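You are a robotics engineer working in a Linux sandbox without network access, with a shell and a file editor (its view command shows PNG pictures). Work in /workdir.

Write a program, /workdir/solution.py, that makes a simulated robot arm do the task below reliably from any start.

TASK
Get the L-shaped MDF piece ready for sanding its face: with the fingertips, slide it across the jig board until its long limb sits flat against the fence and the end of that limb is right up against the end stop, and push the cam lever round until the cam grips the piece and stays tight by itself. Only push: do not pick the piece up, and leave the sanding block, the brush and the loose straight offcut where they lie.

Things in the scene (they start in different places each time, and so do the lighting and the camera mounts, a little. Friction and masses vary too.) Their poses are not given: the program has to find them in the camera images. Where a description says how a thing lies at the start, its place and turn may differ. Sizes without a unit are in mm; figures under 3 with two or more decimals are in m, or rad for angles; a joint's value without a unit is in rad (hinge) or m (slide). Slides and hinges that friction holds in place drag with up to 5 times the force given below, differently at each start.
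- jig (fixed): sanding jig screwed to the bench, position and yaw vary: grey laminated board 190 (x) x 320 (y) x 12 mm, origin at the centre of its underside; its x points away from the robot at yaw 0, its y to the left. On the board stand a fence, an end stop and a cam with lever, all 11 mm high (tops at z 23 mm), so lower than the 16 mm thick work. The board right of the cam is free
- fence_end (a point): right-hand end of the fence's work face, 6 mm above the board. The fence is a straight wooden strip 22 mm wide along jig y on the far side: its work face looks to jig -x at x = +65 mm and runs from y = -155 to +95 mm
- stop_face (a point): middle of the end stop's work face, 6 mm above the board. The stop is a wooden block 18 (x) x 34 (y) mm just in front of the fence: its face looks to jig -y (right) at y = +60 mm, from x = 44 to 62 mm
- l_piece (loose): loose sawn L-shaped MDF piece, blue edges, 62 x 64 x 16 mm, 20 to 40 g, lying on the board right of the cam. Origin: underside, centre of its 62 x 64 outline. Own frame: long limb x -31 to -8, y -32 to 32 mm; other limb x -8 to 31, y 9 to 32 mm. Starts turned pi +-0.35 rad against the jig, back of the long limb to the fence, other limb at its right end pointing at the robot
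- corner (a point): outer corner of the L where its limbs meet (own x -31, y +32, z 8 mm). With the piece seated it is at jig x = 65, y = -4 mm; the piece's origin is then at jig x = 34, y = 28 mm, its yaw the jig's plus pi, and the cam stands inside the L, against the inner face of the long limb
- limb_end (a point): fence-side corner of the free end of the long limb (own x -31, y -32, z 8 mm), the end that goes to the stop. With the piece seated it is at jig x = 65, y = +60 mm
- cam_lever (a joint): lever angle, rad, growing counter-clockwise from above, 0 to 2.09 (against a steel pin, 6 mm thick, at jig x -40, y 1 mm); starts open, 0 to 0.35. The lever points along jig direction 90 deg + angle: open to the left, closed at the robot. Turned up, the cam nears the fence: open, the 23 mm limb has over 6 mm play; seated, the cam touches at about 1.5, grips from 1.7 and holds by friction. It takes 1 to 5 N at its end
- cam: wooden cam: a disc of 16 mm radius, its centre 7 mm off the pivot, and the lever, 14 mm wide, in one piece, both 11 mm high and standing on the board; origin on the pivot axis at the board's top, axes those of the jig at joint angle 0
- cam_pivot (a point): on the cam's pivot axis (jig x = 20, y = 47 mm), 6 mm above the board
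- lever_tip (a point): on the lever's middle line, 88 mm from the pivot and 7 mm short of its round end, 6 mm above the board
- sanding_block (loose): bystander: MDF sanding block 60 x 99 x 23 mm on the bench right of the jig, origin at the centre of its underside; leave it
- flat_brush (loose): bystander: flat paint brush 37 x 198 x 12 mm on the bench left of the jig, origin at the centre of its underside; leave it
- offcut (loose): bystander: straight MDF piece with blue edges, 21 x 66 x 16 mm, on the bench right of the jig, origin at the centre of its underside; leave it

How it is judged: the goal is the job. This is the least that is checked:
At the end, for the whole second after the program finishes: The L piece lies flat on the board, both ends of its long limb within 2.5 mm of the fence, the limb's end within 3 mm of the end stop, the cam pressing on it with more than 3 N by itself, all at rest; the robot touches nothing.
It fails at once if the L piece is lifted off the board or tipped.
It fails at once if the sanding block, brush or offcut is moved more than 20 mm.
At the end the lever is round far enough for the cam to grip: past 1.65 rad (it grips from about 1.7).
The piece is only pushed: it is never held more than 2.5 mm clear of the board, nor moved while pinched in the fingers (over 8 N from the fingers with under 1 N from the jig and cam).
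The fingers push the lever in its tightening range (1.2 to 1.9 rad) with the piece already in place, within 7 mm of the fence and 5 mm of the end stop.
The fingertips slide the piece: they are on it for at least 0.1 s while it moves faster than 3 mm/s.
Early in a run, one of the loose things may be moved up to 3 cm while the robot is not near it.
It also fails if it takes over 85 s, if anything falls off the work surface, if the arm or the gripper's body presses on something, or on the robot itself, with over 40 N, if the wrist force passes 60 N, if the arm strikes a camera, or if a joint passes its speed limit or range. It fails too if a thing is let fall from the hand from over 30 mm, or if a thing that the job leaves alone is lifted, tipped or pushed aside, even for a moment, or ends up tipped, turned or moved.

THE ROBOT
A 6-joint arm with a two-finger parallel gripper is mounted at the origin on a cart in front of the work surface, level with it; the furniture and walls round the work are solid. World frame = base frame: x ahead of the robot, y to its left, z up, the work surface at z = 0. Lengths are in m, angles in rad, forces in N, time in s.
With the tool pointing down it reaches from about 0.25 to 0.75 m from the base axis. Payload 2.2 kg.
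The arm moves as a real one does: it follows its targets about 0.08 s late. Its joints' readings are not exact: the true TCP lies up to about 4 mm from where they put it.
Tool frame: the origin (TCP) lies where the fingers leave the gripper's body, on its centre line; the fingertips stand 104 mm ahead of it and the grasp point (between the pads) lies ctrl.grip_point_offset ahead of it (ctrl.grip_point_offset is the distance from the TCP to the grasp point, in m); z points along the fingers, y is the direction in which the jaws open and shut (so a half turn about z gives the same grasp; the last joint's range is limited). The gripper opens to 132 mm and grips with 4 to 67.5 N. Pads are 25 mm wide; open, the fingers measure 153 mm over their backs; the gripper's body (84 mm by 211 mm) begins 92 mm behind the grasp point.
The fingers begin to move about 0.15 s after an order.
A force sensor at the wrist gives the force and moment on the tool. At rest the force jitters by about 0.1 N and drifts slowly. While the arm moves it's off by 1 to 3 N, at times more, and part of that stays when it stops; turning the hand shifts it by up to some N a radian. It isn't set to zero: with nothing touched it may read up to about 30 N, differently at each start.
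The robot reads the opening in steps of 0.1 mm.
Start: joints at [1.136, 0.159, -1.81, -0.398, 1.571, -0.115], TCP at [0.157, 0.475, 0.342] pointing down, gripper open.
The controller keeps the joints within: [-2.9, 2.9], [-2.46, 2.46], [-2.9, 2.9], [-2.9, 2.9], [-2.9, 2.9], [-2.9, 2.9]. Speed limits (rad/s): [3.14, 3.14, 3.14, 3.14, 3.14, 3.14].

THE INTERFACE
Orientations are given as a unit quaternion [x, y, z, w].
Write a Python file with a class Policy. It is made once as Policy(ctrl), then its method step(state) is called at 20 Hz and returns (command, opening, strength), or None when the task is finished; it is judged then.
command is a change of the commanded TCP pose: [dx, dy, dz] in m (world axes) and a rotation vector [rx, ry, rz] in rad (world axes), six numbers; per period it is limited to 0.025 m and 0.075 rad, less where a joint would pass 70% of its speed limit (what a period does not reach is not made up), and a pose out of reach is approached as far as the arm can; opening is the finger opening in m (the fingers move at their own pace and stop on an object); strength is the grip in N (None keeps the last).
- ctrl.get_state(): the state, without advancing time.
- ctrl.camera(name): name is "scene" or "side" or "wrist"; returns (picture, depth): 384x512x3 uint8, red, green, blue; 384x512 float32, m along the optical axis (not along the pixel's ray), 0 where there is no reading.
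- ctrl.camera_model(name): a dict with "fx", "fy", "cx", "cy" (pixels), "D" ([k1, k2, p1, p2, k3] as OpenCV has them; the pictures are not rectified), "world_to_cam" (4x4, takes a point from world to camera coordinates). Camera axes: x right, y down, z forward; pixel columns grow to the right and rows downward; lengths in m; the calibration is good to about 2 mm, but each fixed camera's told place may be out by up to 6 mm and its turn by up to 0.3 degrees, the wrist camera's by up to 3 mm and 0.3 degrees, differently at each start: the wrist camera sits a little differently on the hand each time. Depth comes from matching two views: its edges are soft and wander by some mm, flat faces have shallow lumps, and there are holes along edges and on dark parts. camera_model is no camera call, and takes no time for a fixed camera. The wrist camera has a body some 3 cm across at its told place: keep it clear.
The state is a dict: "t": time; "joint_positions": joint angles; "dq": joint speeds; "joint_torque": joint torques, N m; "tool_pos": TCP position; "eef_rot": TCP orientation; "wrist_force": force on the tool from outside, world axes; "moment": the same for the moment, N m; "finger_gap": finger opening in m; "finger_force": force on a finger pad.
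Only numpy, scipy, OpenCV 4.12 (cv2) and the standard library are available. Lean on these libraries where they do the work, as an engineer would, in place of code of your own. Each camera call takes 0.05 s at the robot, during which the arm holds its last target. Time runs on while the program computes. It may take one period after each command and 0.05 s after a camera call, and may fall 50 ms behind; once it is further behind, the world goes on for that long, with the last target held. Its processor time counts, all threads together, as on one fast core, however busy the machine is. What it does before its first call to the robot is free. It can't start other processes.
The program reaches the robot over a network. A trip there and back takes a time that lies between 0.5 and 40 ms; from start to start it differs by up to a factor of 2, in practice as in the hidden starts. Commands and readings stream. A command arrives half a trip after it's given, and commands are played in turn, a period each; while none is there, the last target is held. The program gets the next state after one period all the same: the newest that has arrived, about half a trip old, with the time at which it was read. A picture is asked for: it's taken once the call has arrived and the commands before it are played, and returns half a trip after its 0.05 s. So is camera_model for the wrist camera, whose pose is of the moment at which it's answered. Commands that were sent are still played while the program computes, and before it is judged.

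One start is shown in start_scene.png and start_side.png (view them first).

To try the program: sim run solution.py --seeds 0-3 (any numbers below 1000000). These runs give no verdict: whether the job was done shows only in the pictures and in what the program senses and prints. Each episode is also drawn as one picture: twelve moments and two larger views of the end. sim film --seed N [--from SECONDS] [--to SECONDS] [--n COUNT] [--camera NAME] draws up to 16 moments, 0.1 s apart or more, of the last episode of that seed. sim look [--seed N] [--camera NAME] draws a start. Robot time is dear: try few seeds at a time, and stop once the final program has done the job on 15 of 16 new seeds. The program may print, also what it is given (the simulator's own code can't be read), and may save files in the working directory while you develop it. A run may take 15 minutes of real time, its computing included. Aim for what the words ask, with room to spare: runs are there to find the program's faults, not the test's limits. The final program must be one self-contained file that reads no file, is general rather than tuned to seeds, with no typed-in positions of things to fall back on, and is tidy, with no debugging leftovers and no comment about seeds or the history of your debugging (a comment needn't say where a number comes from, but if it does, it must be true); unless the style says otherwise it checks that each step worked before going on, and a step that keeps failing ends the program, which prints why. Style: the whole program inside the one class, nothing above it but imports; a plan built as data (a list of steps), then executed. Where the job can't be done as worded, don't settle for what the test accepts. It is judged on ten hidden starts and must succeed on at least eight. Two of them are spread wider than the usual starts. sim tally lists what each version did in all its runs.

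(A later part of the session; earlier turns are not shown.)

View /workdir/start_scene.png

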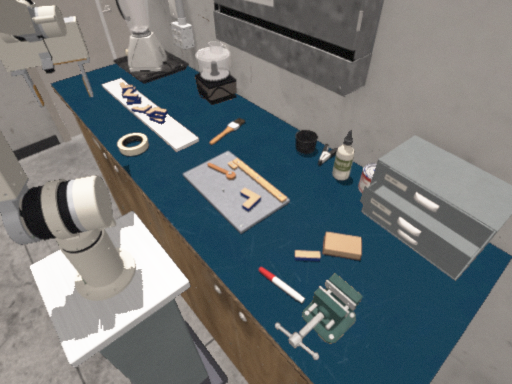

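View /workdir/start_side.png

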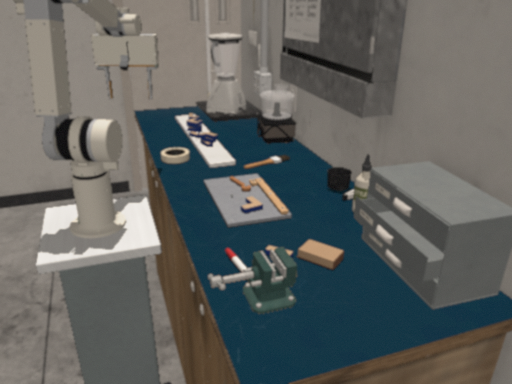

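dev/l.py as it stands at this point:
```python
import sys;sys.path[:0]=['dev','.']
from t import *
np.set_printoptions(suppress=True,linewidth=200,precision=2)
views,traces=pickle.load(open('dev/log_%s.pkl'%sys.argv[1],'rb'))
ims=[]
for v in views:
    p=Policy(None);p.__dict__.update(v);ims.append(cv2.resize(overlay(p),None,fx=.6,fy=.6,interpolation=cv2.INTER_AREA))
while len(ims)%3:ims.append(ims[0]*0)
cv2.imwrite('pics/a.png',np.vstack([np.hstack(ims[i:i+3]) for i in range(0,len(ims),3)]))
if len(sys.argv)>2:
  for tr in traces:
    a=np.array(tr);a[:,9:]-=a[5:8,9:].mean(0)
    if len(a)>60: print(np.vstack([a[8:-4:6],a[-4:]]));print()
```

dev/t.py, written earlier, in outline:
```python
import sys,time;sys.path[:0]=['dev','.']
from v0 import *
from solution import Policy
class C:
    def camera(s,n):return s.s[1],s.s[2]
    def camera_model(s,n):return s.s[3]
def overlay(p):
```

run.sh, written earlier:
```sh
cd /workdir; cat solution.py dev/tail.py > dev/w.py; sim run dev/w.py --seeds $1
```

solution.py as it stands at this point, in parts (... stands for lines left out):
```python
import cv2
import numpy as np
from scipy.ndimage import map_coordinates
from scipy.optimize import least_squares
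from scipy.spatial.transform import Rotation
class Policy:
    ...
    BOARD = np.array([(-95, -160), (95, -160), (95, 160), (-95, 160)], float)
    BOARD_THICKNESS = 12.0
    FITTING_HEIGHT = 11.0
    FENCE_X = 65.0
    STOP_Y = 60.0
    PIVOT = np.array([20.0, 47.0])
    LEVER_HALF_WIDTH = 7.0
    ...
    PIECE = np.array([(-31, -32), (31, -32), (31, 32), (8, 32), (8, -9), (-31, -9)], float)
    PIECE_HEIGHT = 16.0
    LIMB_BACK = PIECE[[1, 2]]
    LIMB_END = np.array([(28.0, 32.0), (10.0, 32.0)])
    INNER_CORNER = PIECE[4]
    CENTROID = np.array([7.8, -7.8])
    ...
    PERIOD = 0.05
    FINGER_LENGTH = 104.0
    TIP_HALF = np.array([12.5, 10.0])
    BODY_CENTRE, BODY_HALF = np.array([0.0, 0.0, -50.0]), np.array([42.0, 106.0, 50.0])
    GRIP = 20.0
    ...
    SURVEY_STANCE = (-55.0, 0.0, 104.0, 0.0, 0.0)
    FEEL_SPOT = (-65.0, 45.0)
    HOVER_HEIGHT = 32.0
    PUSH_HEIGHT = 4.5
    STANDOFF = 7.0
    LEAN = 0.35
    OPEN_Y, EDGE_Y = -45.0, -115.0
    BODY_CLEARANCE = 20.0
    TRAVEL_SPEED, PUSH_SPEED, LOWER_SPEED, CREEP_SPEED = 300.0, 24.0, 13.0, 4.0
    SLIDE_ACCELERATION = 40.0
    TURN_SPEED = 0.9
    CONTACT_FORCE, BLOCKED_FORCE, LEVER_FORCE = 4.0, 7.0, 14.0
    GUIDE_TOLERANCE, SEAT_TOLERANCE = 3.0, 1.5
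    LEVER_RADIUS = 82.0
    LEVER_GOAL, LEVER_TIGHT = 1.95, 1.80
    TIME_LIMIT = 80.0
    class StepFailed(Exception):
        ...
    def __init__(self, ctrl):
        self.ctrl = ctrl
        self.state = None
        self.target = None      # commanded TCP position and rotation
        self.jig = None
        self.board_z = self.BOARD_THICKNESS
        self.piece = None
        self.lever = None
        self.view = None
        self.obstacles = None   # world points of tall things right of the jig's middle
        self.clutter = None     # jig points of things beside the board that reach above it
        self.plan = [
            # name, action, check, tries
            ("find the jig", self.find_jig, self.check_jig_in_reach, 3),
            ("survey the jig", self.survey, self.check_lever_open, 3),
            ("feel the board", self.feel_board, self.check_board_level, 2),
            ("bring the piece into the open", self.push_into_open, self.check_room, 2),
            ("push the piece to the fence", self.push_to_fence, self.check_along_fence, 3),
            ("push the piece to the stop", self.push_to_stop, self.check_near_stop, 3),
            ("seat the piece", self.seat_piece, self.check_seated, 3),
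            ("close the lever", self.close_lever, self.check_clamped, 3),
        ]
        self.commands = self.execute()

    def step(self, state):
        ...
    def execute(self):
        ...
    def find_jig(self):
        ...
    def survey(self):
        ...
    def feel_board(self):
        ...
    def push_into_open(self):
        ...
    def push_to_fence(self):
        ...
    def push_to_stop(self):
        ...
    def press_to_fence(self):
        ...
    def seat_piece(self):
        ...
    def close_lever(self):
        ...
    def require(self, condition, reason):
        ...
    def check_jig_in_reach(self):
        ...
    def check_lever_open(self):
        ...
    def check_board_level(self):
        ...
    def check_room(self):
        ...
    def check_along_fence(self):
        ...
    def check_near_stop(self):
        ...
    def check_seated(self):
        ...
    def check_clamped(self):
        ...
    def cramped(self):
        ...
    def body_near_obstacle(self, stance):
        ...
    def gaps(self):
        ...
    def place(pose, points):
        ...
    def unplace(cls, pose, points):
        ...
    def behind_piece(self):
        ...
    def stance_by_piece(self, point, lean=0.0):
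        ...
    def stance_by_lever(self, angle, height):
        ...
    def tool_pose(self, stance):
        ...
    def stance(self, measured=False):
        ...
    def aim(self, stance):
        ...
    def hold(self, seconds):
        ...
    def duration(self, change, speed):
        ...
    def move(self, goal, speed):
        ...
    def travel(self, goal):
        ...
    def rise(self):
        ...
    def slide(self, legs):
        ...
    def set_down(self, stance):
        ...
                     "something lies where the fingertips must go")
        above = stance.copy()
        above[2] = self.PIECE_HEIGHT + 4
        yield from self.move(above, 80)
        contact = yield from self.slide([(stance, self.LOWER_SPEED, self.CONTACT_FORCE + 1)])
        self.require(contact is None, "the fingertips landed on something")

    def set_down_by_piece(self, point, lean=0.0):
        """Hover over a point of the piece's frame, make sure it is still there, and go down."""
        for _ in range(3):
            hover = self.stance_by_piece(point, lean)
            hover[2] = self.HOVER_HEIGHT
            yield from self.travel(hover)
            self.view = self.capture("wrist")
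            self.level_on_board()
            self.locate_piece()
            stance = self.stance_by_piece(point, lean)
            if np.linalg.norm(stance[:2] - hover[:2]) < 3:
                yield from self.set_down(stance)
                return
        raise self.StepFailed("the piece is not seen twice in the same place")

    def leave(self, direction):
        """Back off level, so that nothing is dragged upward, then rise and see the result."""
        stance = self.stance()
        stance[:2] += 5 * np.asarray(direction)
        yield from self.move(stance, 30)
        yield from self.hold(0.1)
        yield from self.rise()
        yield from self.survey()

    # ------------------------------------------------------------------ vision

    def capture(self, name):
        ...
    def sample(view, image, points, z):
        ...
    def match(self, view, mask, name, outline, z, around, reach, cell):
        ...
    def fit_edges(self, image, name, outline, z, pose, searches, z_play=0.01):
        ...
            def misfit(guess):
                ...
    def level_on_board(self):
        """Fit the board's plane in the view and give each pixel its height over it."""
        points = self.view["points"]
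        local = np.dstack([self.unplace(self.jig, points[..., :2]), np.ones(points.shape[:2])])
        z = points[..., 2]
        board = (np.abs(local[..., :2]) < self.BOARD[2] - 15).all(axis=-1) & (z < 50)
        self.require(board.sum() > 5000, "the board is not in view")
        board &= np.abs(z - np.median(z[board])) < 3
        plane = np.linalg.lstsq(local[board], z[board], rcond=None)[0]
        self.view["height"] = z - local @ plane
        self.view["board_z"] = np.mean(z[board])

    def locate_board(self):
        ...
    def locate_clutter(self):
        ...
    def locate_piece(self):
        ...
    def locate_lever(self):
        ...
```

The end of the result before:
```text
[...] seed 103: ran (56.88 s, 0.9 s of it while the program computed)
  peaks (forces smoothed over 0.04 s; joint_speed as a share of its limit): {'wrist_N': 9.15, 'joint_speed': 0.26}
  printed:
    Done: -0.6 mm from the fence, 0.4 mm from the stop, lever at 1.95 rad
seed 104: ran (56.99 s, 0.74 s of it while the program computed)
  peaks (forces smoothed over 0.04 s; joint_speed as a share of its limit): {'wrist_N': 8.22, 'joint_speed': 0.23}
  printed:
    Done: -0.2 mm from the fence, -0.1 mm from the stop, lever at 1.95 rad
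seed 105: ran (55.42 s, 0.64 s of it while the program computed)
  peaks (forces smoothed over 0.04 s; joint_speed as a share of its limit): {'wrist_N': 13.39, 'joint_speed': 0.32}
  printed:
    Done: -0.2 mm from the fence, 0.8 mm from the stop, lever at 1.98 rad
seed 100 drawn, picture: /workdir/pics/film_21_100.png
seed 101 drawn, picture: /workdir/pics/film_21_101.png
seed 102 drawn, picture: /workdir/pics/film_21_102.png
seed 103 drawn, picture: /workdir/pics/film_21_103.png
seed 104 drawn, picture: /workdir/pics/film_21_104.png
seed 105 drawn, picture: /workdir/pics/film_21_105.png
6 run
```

```bash
cd /workdir; bash dev/run.sh 102 | tee /tmp/o; python3 dev/l.py $(ls -t dev/log_* | head -1 | sed 's/dev.log_//;s/.pkl//')
```

View /workdir/pics/a.png

```text
seed 102: ran (38.19 s, 0.95 s of it while the program computed)
  peaks (forces smoothed over 0.04 s; joint_speed as a share of its limit): {'wrist_N': 12.67, 'joint_speed': 0.24}
  printed:
    jig [539.12 -75.44  -0.08]
    4.0 piece [-33.13 -98.4    0.28] gaps [ 77.18 119.91] lever 0.35 z 6.2 12.0
       slide [-64.9  45.2   4.   -0.    0. ] last f [-5.7  0.6 12. ] max before 1.0 h 4.0..11.3
    10.0 piece [-34.17 -98.38   0.27] gaps [ 77.97 120.  ] lever 0.35 z 7.4 10.2
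       slide None last f [0.7 0.1 0.1] max before 1.5 h 3.1..5.7
    18.1 piece [-26.02 -46.24   0.  ] gaps [60.07 74.19] lever 0.35 z 6.2 10.2
    19.2 piece [-26.12 -46.11   0.  ] gaps [60.12 74.1 ] lever 0.35 z 7.9 10.2
       slide [ 28.6 -52.3   5.3   0.    0. ] last f [-6.7  0.1  5.9] max before 1.4 h 4.8..5.4
    28.7 piece [ 34.2  -54.    -0.01] gaps [ 0.01 82.06] lever 0.35 z 6.0 10.2
    push the piece to the stop, try 1 of 3: the piece is not seen
    31.8 piece [ 34.26 -53.96  -0.  ] gaps [-0.17 81.99] lever 0.35 z 5.9 10.2
    push the piece to the stop, try 2 of 3: the piece is not seen
    35.0 piece [ 34.07 -54.04  -0.  ] gaps [ 0.06 82.08] lever 0.35 z 5.8 10.2
    push the piece to the stop, try 3 of 3: the piece is not seen
    Giving up at 37 s: could not push the piece to the stop: the piece is not seen
    log [539 -75]
seed 102 drawn, picture: /workdir/pics/film_22_102.png
1 run
```

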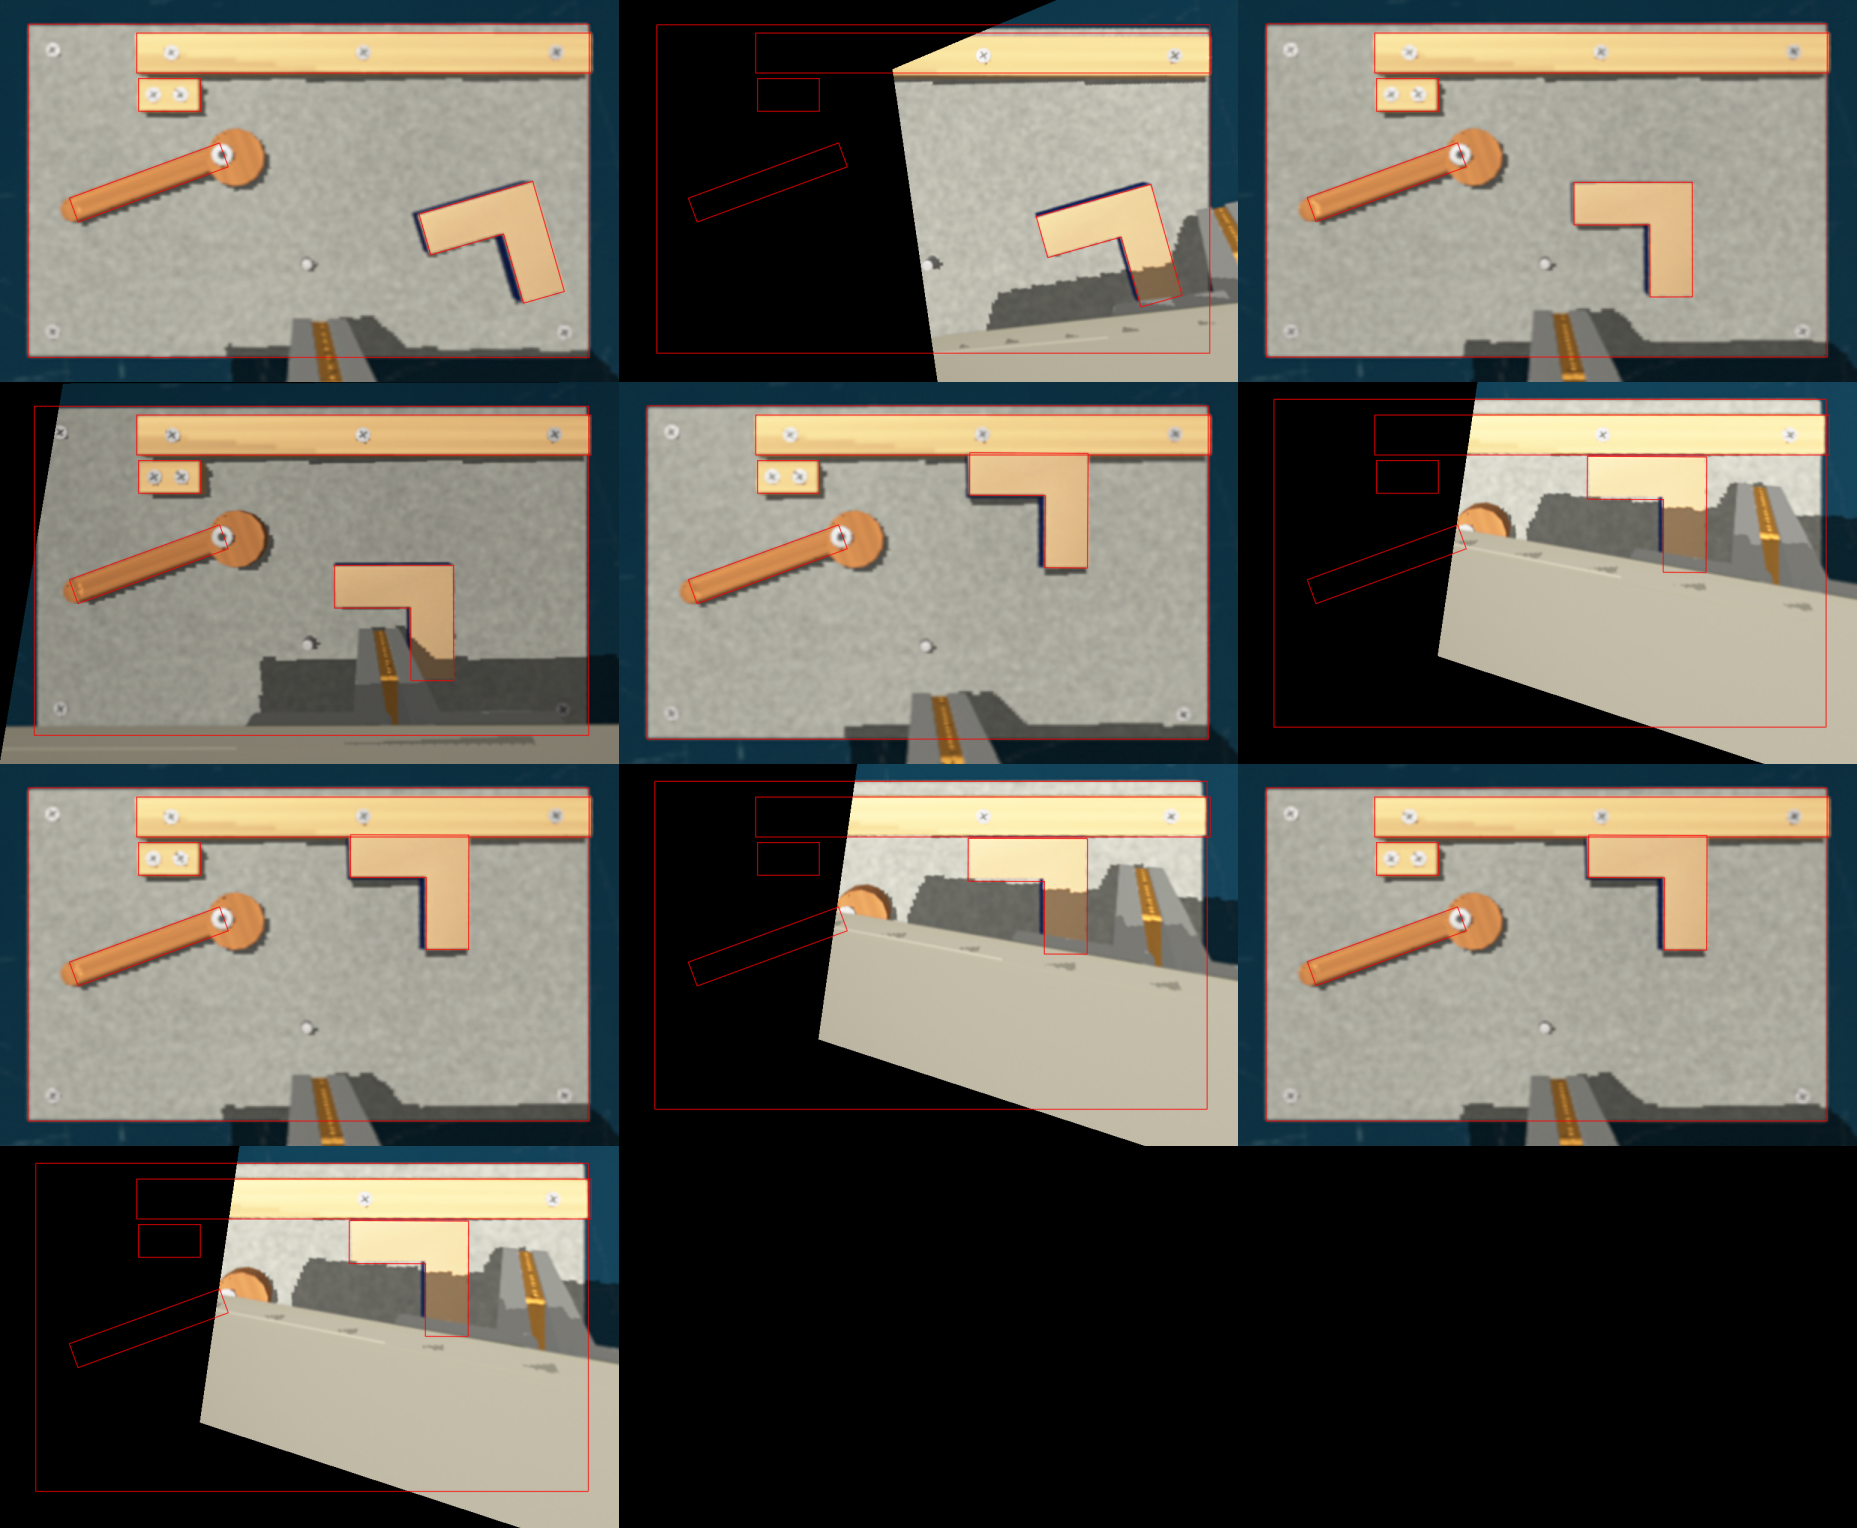

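```bash
cd /workdir; python3 - <<'E'
import sys;sys.path[:0]=['dev','.']
from t import *
views,_=pickle.load(open('dev/log_539_-75.pkl','rb'))
for i in (4,5):
    v=views[i];p=Policy(None);p.__dict__.update(v)
    print('board_z',round(v['view']['board_z'],1),'height of board/fence/piece',[np.round(p.sample(v['view'],v['view']['height'],p.place(p.jig,[q]),z),1) for q,z in(((45,0),7),((76,-30),18),((54,-54),23))])
E
python3 - <<'E'
s=open('/workdir/solution.py').read()
def rep(a,b):
    global s
    assert s.count(a)==1,a
    s=s.replace(a,b)
rep('''        self.require(board.sum() > 5000, "the board is not in view")
        board &= np.abs(z - np.median(z[board])) < 3
''','''        board &= local[..., 0] < self.FENCE_X
        self.require(board.sum() > 2000, "the board is not in view")
        board &= np.abs(z - np.percentile(z[board], 30)) < 3    # all else stands above it
''')
a=s.index("    def set_down_by_piece");b=s.index("    def leave(")
s=s[:a]+'''    def set_down_by_piece(self, point, lean=0.0):
        """Hover over a point of the piece's frame and go down.

        Before the first push the survey is some seconds old, so the piece is looked for again.
        """
        for _ in range(3):
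            hover = self.stance_by_piece(point, lean)
            hover[2] = self.HOVER_HEIGHT
            yield from self.travel(hover)
            if not self.piece_reached:
                self.view = self.capture("wrist")
                self.level_on_board()
                self.locate_piece()
            stance = self.stance_by_piece(point, lean)
            if np.linalg.norm(stance[:2] - hover[:2]) < 3:
                yield from self.set_down(stance)
                self.piece_reached = True
                return
        raise self.StepFailed("the piece is not seen twice in the same place")

'''+s[b:]
rep('''        self.lever = None
''','''        self.piece_reached = False
        self.lever = None
''')
open('/workdir/solution.py','w').write(s)
E
bash dev/run.sh 102
```

```text
board_z 6.0 height of board/fence/piece [array([-0.4], dtype=float32), array([11.8], dtype=float32), array([15.3], dtype=float32)]
board_z 12.2 height of board/fence/piece [array([-5.1], dtype=float32), array([6.9], dtype=float32), array([11.], dtype=float32)]
seed 102: ran (64.03 s, 0.87 s of it while the program computed)
  peaks (forces smoothed over 0.04 s; joint_speed as a share of its limit): {'wrist_N': 12.88, 'joint_speed': 0.24}
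  printed:
    jig [539.11 -75.44  -0.08]
    3.9 piece [-33.12 -98.41   0.28] gaps [ 77.13 119.93] lever 0.36 z 6.2 12.0
       slide [-64.9  45.3   4.    0.    0. ] last f [-6.   0.3 12.1] max before 0.9 h 4.0..11.3
    9.9 piece [-34.16 -98.41   0.27] gaps [ 78.01 120.01] lever 0.36 z 7.4 10.2
       slide None last f [ 0.1 -0.1 -0. ] max before 1.4 h 3.1..5.6
    18.0 piece [-26.02 -46.24   0.  ] gaps [60.06 74.2 ] lever 0.35 z 6.2 10.2
       slide [ 28.6 -52.4   5.3   0.    0. ] last f [-7.2  0.   5.9] max before 1.4 h 4.8..5.4
    28.5 piece [ 34.22 -54.08  -0.01] gaps [-0.   82.15] lever 0.35 z 6.0 10.2
       slide [ 41.8 -17.    5.5  -0.    0.4] last f [-0.4 -5.   1.8] max before 3.1 h 3.3..5.7
    40.6 piece [32.25 27.78 -0.01] gaps [2.16 0.35] lever 0.35 z 6.0 10.2
       slide [-10.4  12.7   5.3  -0.    0. ] last f [-6.4 -2.5  5.1] max before 2.4 h 4.8..5.4
    48.6 piece [34.05 27.83 -0.  ] gaps [0.09 0.22] lever 0.36 z 6.0 10.2
       slide None last f [-1.   4.1 -3.8] max before 5.5 h 2.1..5.9
    62.5 piece [34.52 27.84 -0.01] gaps [-0.24  0.25] lever 1.95 z 6.2 10.2
    Done: -0.2 mm from the fence, 0.3 mm from the stop, lever at 1.95 rad
    log [539 -75]
seed 102 drawn, picture: /workdir/pics/film_23_102.png
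1 run
```

```bash
cd /workdir; sim run solution.py --seeds 200-207 | grep -v drawn
```

```text
seed 200: ran (49.35 s, 0.64 s of it while the program computed)
  peaks (forces smoothed over 0.04 s; joint_speed as a share of its limit): {'wrist_N': 6.5, 'joint_speed': 0.3}
  printed:
    Done: 0.0 mm from the fence, 0.6 mm from the stop, lever at 1.93 rad
seed 201: ran (57.53 s, 0.94 s of it while the program computed)
  peaks (forces smoothed over 0.04 s; joint_speed as a share of its limit): {'wrist_N': 12.35, 'joint_speed': 0.24}
  printed:
    Done: -0.3 mm from the fence, -0.1 mm from the stop, lever at 1.95 rad
seed 202: ran (55.41 s, 0.83 s of it while the program computed)
  peaks (forces smoothed over 0.04 s; joint_speed as a share of its limit): {'wrist_N': 11.2, 'joint_speed': 0.23}
  printed:
    Done: -0.1 mm from the fence, 0.1 mm from the stop, lever at 1.93 rad
seed 203: ran (50.17 s, 0.72 s of it while the program computed)
  peaks (forces smoothed over 0.04 s; joint_speed as a share of its limit): {'wrist_N': 7.85, 'joint_speed': 0.23}
  printed:
    Done: -0.3 mm from the fence, 0.3 mm from the stop, lever at 1.94 rad
seed 204: ran (46.94 s, 0.66 s of it while the program computed)
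  peaks (forces smoothed over 0.04 s; joint_speed as a share of its limit): {'wrist_N': 13.59, 'joint_speed': 0.22}
  printed:
    Done: -0.4 mm from the fence, 0.4 mm from the stop, lever at 1.93 rad
seed 205: ran (56.78 s, 0.69 s of it while the program computed)
  peaks (forces smoothed over 0.04 s; joint_speed as a share of its limit): {'wrist_N': 11.81, 'joint_speed': 0.25}
  printed:
    Done: -0.3 mm from the fence, 0.0 mm from the stop, lever at 1.94 rad
seed 206: ran (47.32 s, 0.62 s of it while the program computed)
  peaks (forces smoothed over 0.04 s; joint_speed as a share of its limit): {'wrist_N': 13.14, 'joint_speed': 0.33}
  printed:
    Done: -0.1 mm from the fence, 0.3 mm from the stop, lever at 1.95 rad
seed 207: ran (56.78 s, 0.78 s of it while the program computed)
  peaks (forces smoothed over 0.04 s; joint_speed as a share of its limit): {'wrist_N': 11.1, 'joint_speed': 0.22}
  printed:
    Done: 0.0 mm from the fence, 0.4 mm from the stop, lever at 1.95 rad
8 run
```

```bash
cd /workdir; sim run solution.py --seeds 208-215 | grep -v drawn; sim tally; python3 - <<'E'
import cv2,glob,numpy as np
A=[];B=[]
for s in range(200,216):
    im=cv2.imread(glob.glob(f'pics/film_*_{s}.png')[0])
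    w=cv2.resize(im[690:990,60:560],None,fx=.95,fy=.95);cv2.putText(w,str(s),(5,280),0,.7,(0,255,255),2);A.append(w)
    B.append(cv2.resize(np.hstack([im[50:200,100:230],im[500:650,1000:1130]]),None,fx=1.85,fy=1.85,interpolation=cv2.INTER_CUBIC))
for n,L in(('a',A),('b',B)):cv2.imwrite(f'pics/{n}.png',np.vstack([np.hstack(L[i:i+4]) for i in range(0,16,4)]))
E
```

View /workdir/pics/a.png

View /workdir/pics/b.png

```text
seed 208: ran (57.49 s, 0.92 s of it while the program computed)
  peaks (forces smoothed over 0.04 s; joint_speed as a share of its limit): {'wrist_N': 8.7, 'joint_speed': 0.24}
  printed:
    Done: -0.3 mm from the fence, 0.2 mm from the stop, lever at 1.98 rad
seed 209: ran (58.03 s, 0.85 s of it while the program computed)
  peaks (forces smoothed over 0.04 s; joint_speed as a share of its limit): {'wrist_N': 8.13, 'joint_speed': 0.33}
  printed:
    Done: -0.2 mm from the fence, 0.4 mm from the stop, lever at 1.94 rad
seed 210: ran (60.23 s, 0.88 s of it while the program computed)
  peaks (forces smoothed over 0.04 s; joint_speed as a share of its limit): {'wrist_N': 11.05, 'joint_speed': 0.25}
  printed:
    Done: -0.2 mm from the fence, 0.2 mm from the stop, lever at 1.96 rad
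seed 211: ran (51.21 s, 0.72 s of it while the program computed)
  peaks (forces smoothed over 0.04 s; joint_speed as a share of its limit): {'wrist_N': 11.94, 'joint_speed': 0.26}
  printed:
    Done: -0.3 mm from the fence, 0.2 mm from the stop, lever at 1.95 rad
seed 212: ran (59.34 s, 0.74 s of it while the program computed)
  peaks (forces smoothed over 0.04 s; joint_speed as a share of its limit): {'wrist_N': 9.57, 'joint_speed': 0.3}
  printed:
    Done: -0.5 mm from the fence, 0.2 mm from the stop, lever at 1.92 rad
seed 213: ran (48.12 s, 0.66 s of it while the program computed)
  peaks (forces smoothed over 0.04 s; joint_speed as a share of its limit): {'wrist_N': 10.5, 'joint_speed': 0.23}
  printed:
    Done: 0.3 mm from the fence, 0.5 mm from the stop, lever at 1.95 rad
seed 214: ran (48.0 s, 0.7 s of it while the program computed)
  peaks (forces smoothed over 0.04 s; joint_speed as a share of its limit): {'wrist_N': 14.34, 'joint_speed': 0.25}
  printed:
    Done: -0.7 mm from the fence, -0.0 mm from the stop, lever at 1.96 rad
seed 215: ran (57.53 s, 0.86 s of it while the program computed)
  peaks (forces smoothed over 0.04 s; joint_speed as a share of its limit): {'wrist_N': 11.57, 'joint_speed': 0.31}
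  printed:
    Done: -0.3 mm from the fence, 0.5 mm from the stop, lever at 1.95 rad
8 run
version 1, dev/p0.py: 3 runs, on seeds 0-2; peak wrist force 0 N, highest fall 0 mm, largest shift of a thing to be left alone 1 mm
version 2, dev/p1.py: 2 runs, on seeds 3-4; peak wrist force 31 N, highest fall 0 mm, largest shift of a thing to be left alone 0 mm
version 3, dev/w.py: 2 runs, on seeds 3-4; peak wrist force 9 N, highest fall 0 mm, largest shift of a thing to be left alone 0 mm
version 4, dev/w.py: 4 runs, on seeds 5-8; peak wrist force 12 N, highest fall 0 mm, largest shift of a thing to be left alone 0 mm
version 5, dev/w2.py: 3 runs, on seeds 8-10; peak wrist force 12 N, highest fall 0 mm, largest shift of a thing to be left alone 0 mm
version 6, dev/w.py: 1 runs, on seeds 6; peak wrist force 7 N, highest fall 0 mm, largest shift of a thing to be left alone 0 mm
version 7, solution.py: 6 runs, on seeds 100-105; peak wrist force 13 N, highest fall 0 mm, largest shift of a thing to be left alone 0 mm
version 8, dev/w.py: 1 runs, on seeds 102; peak wrist force 13 N, highest fall 0 mm, largest shift of a thing to be left alone 0 mm
version 9, dev/w.py: 1 runs, on seeds 102; peak wrist force 13 N, highest fall 0 mm, largest shift of a thing to be left alone 0 mm
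version 10, solution.py as it stands: 16 runs, on seeds 200-215; peak wrist force 14 N, highest fall 0 mm, largest shift of a thing to be left alone 0 mm
```

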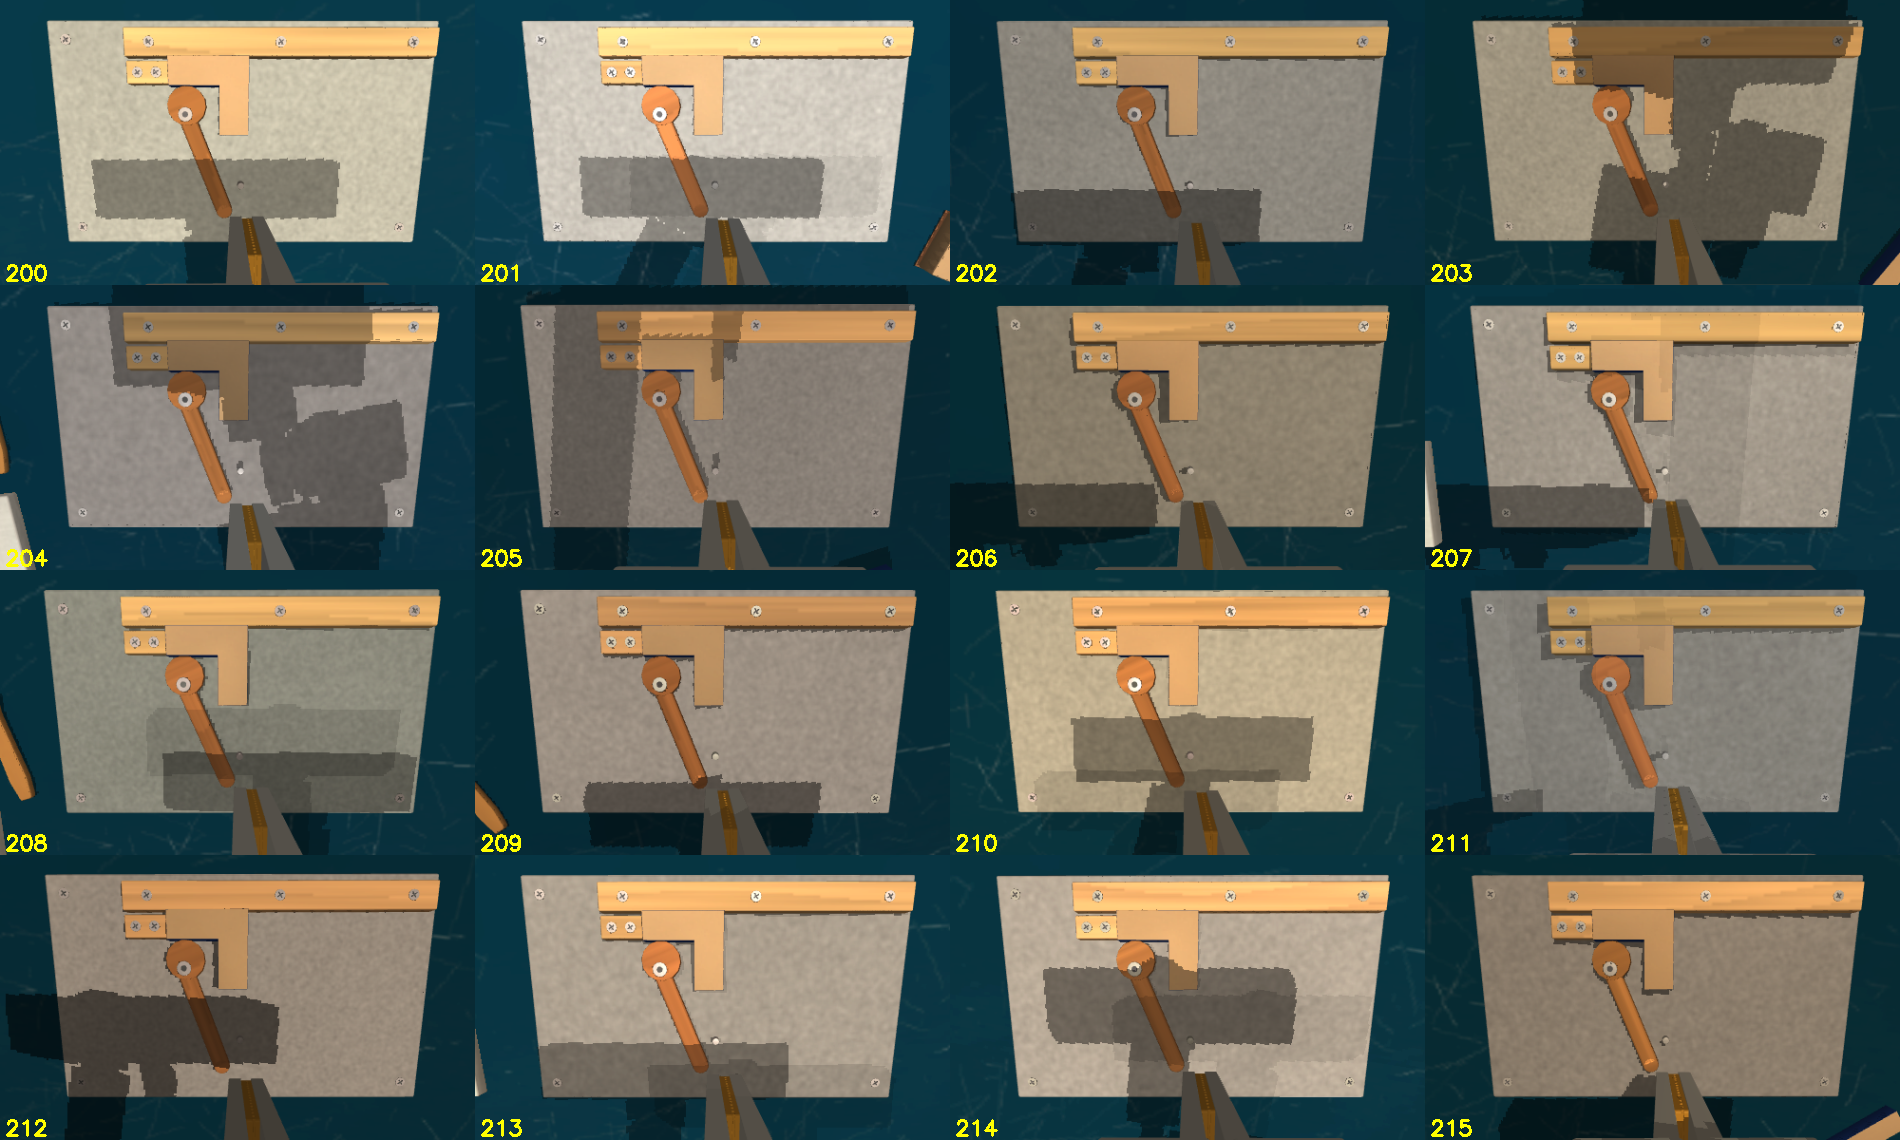

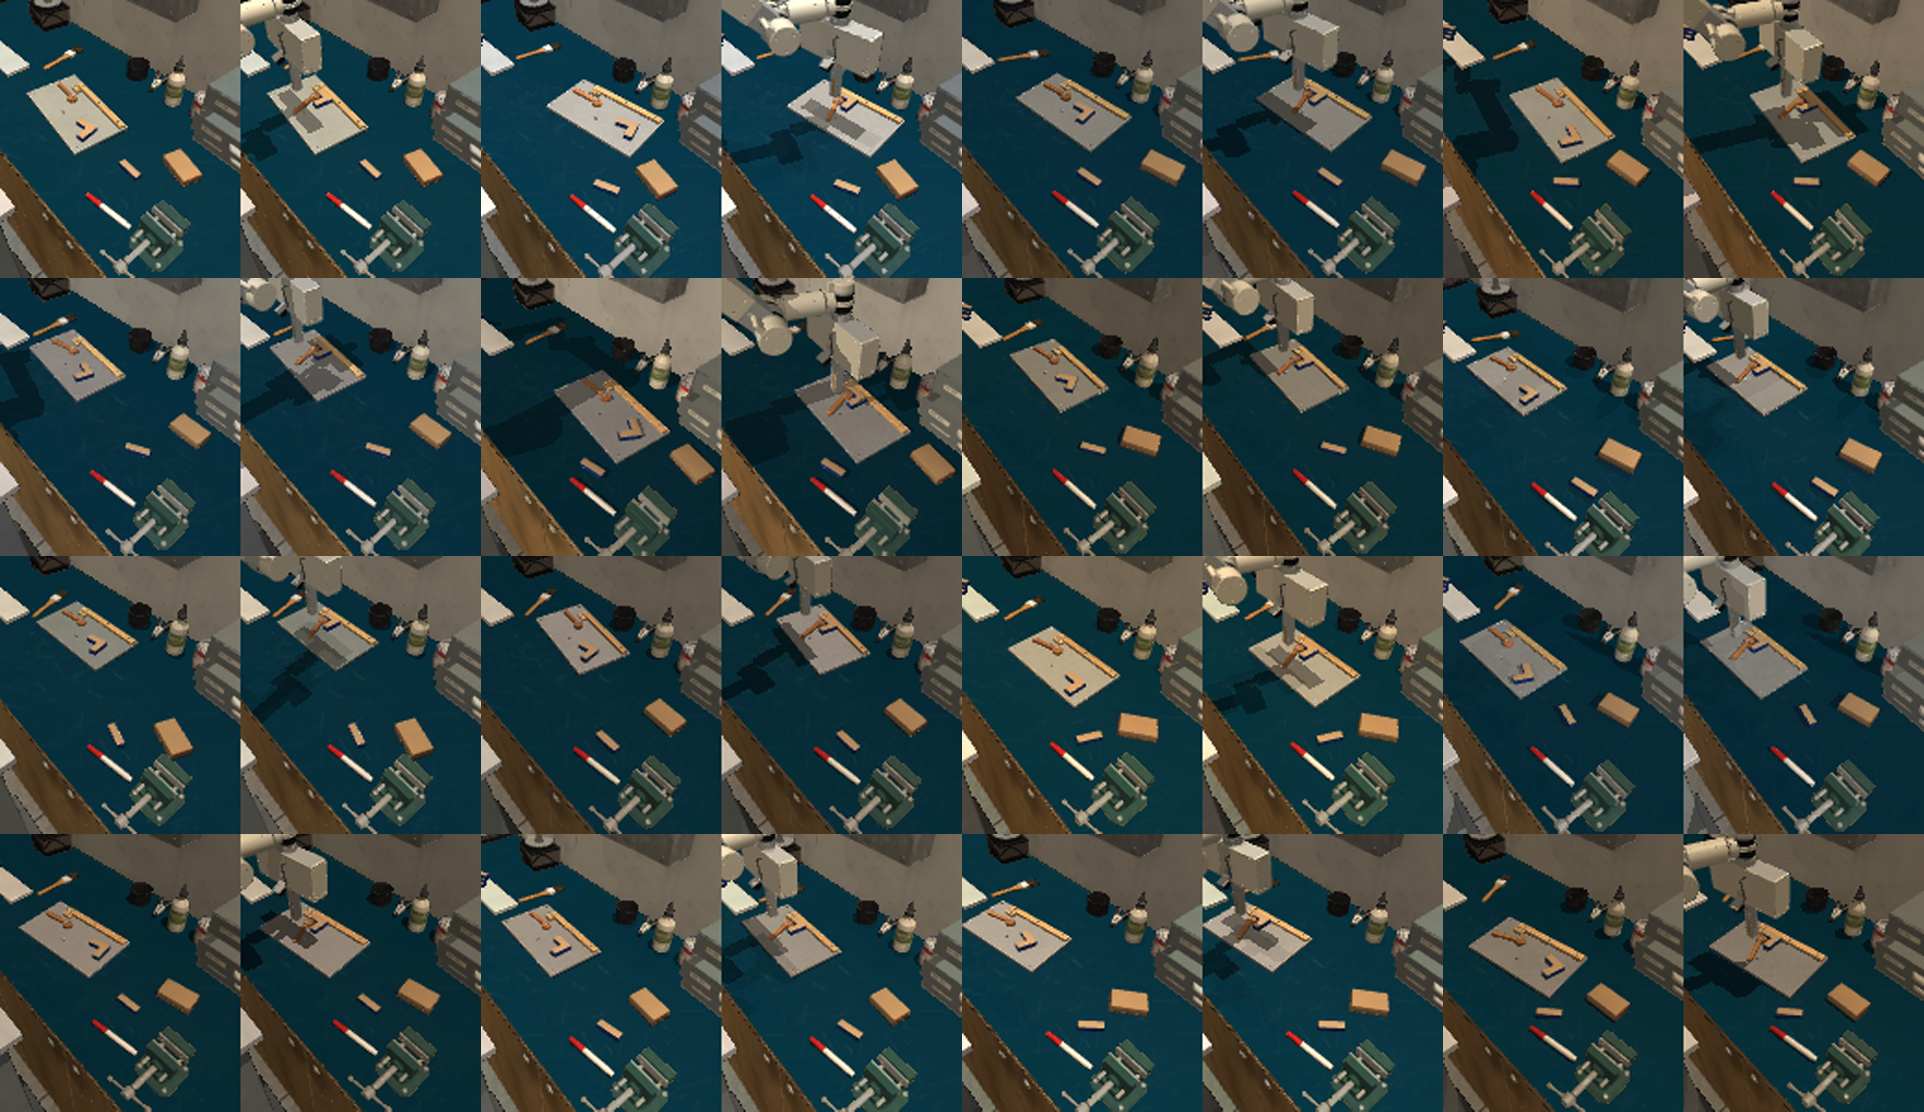

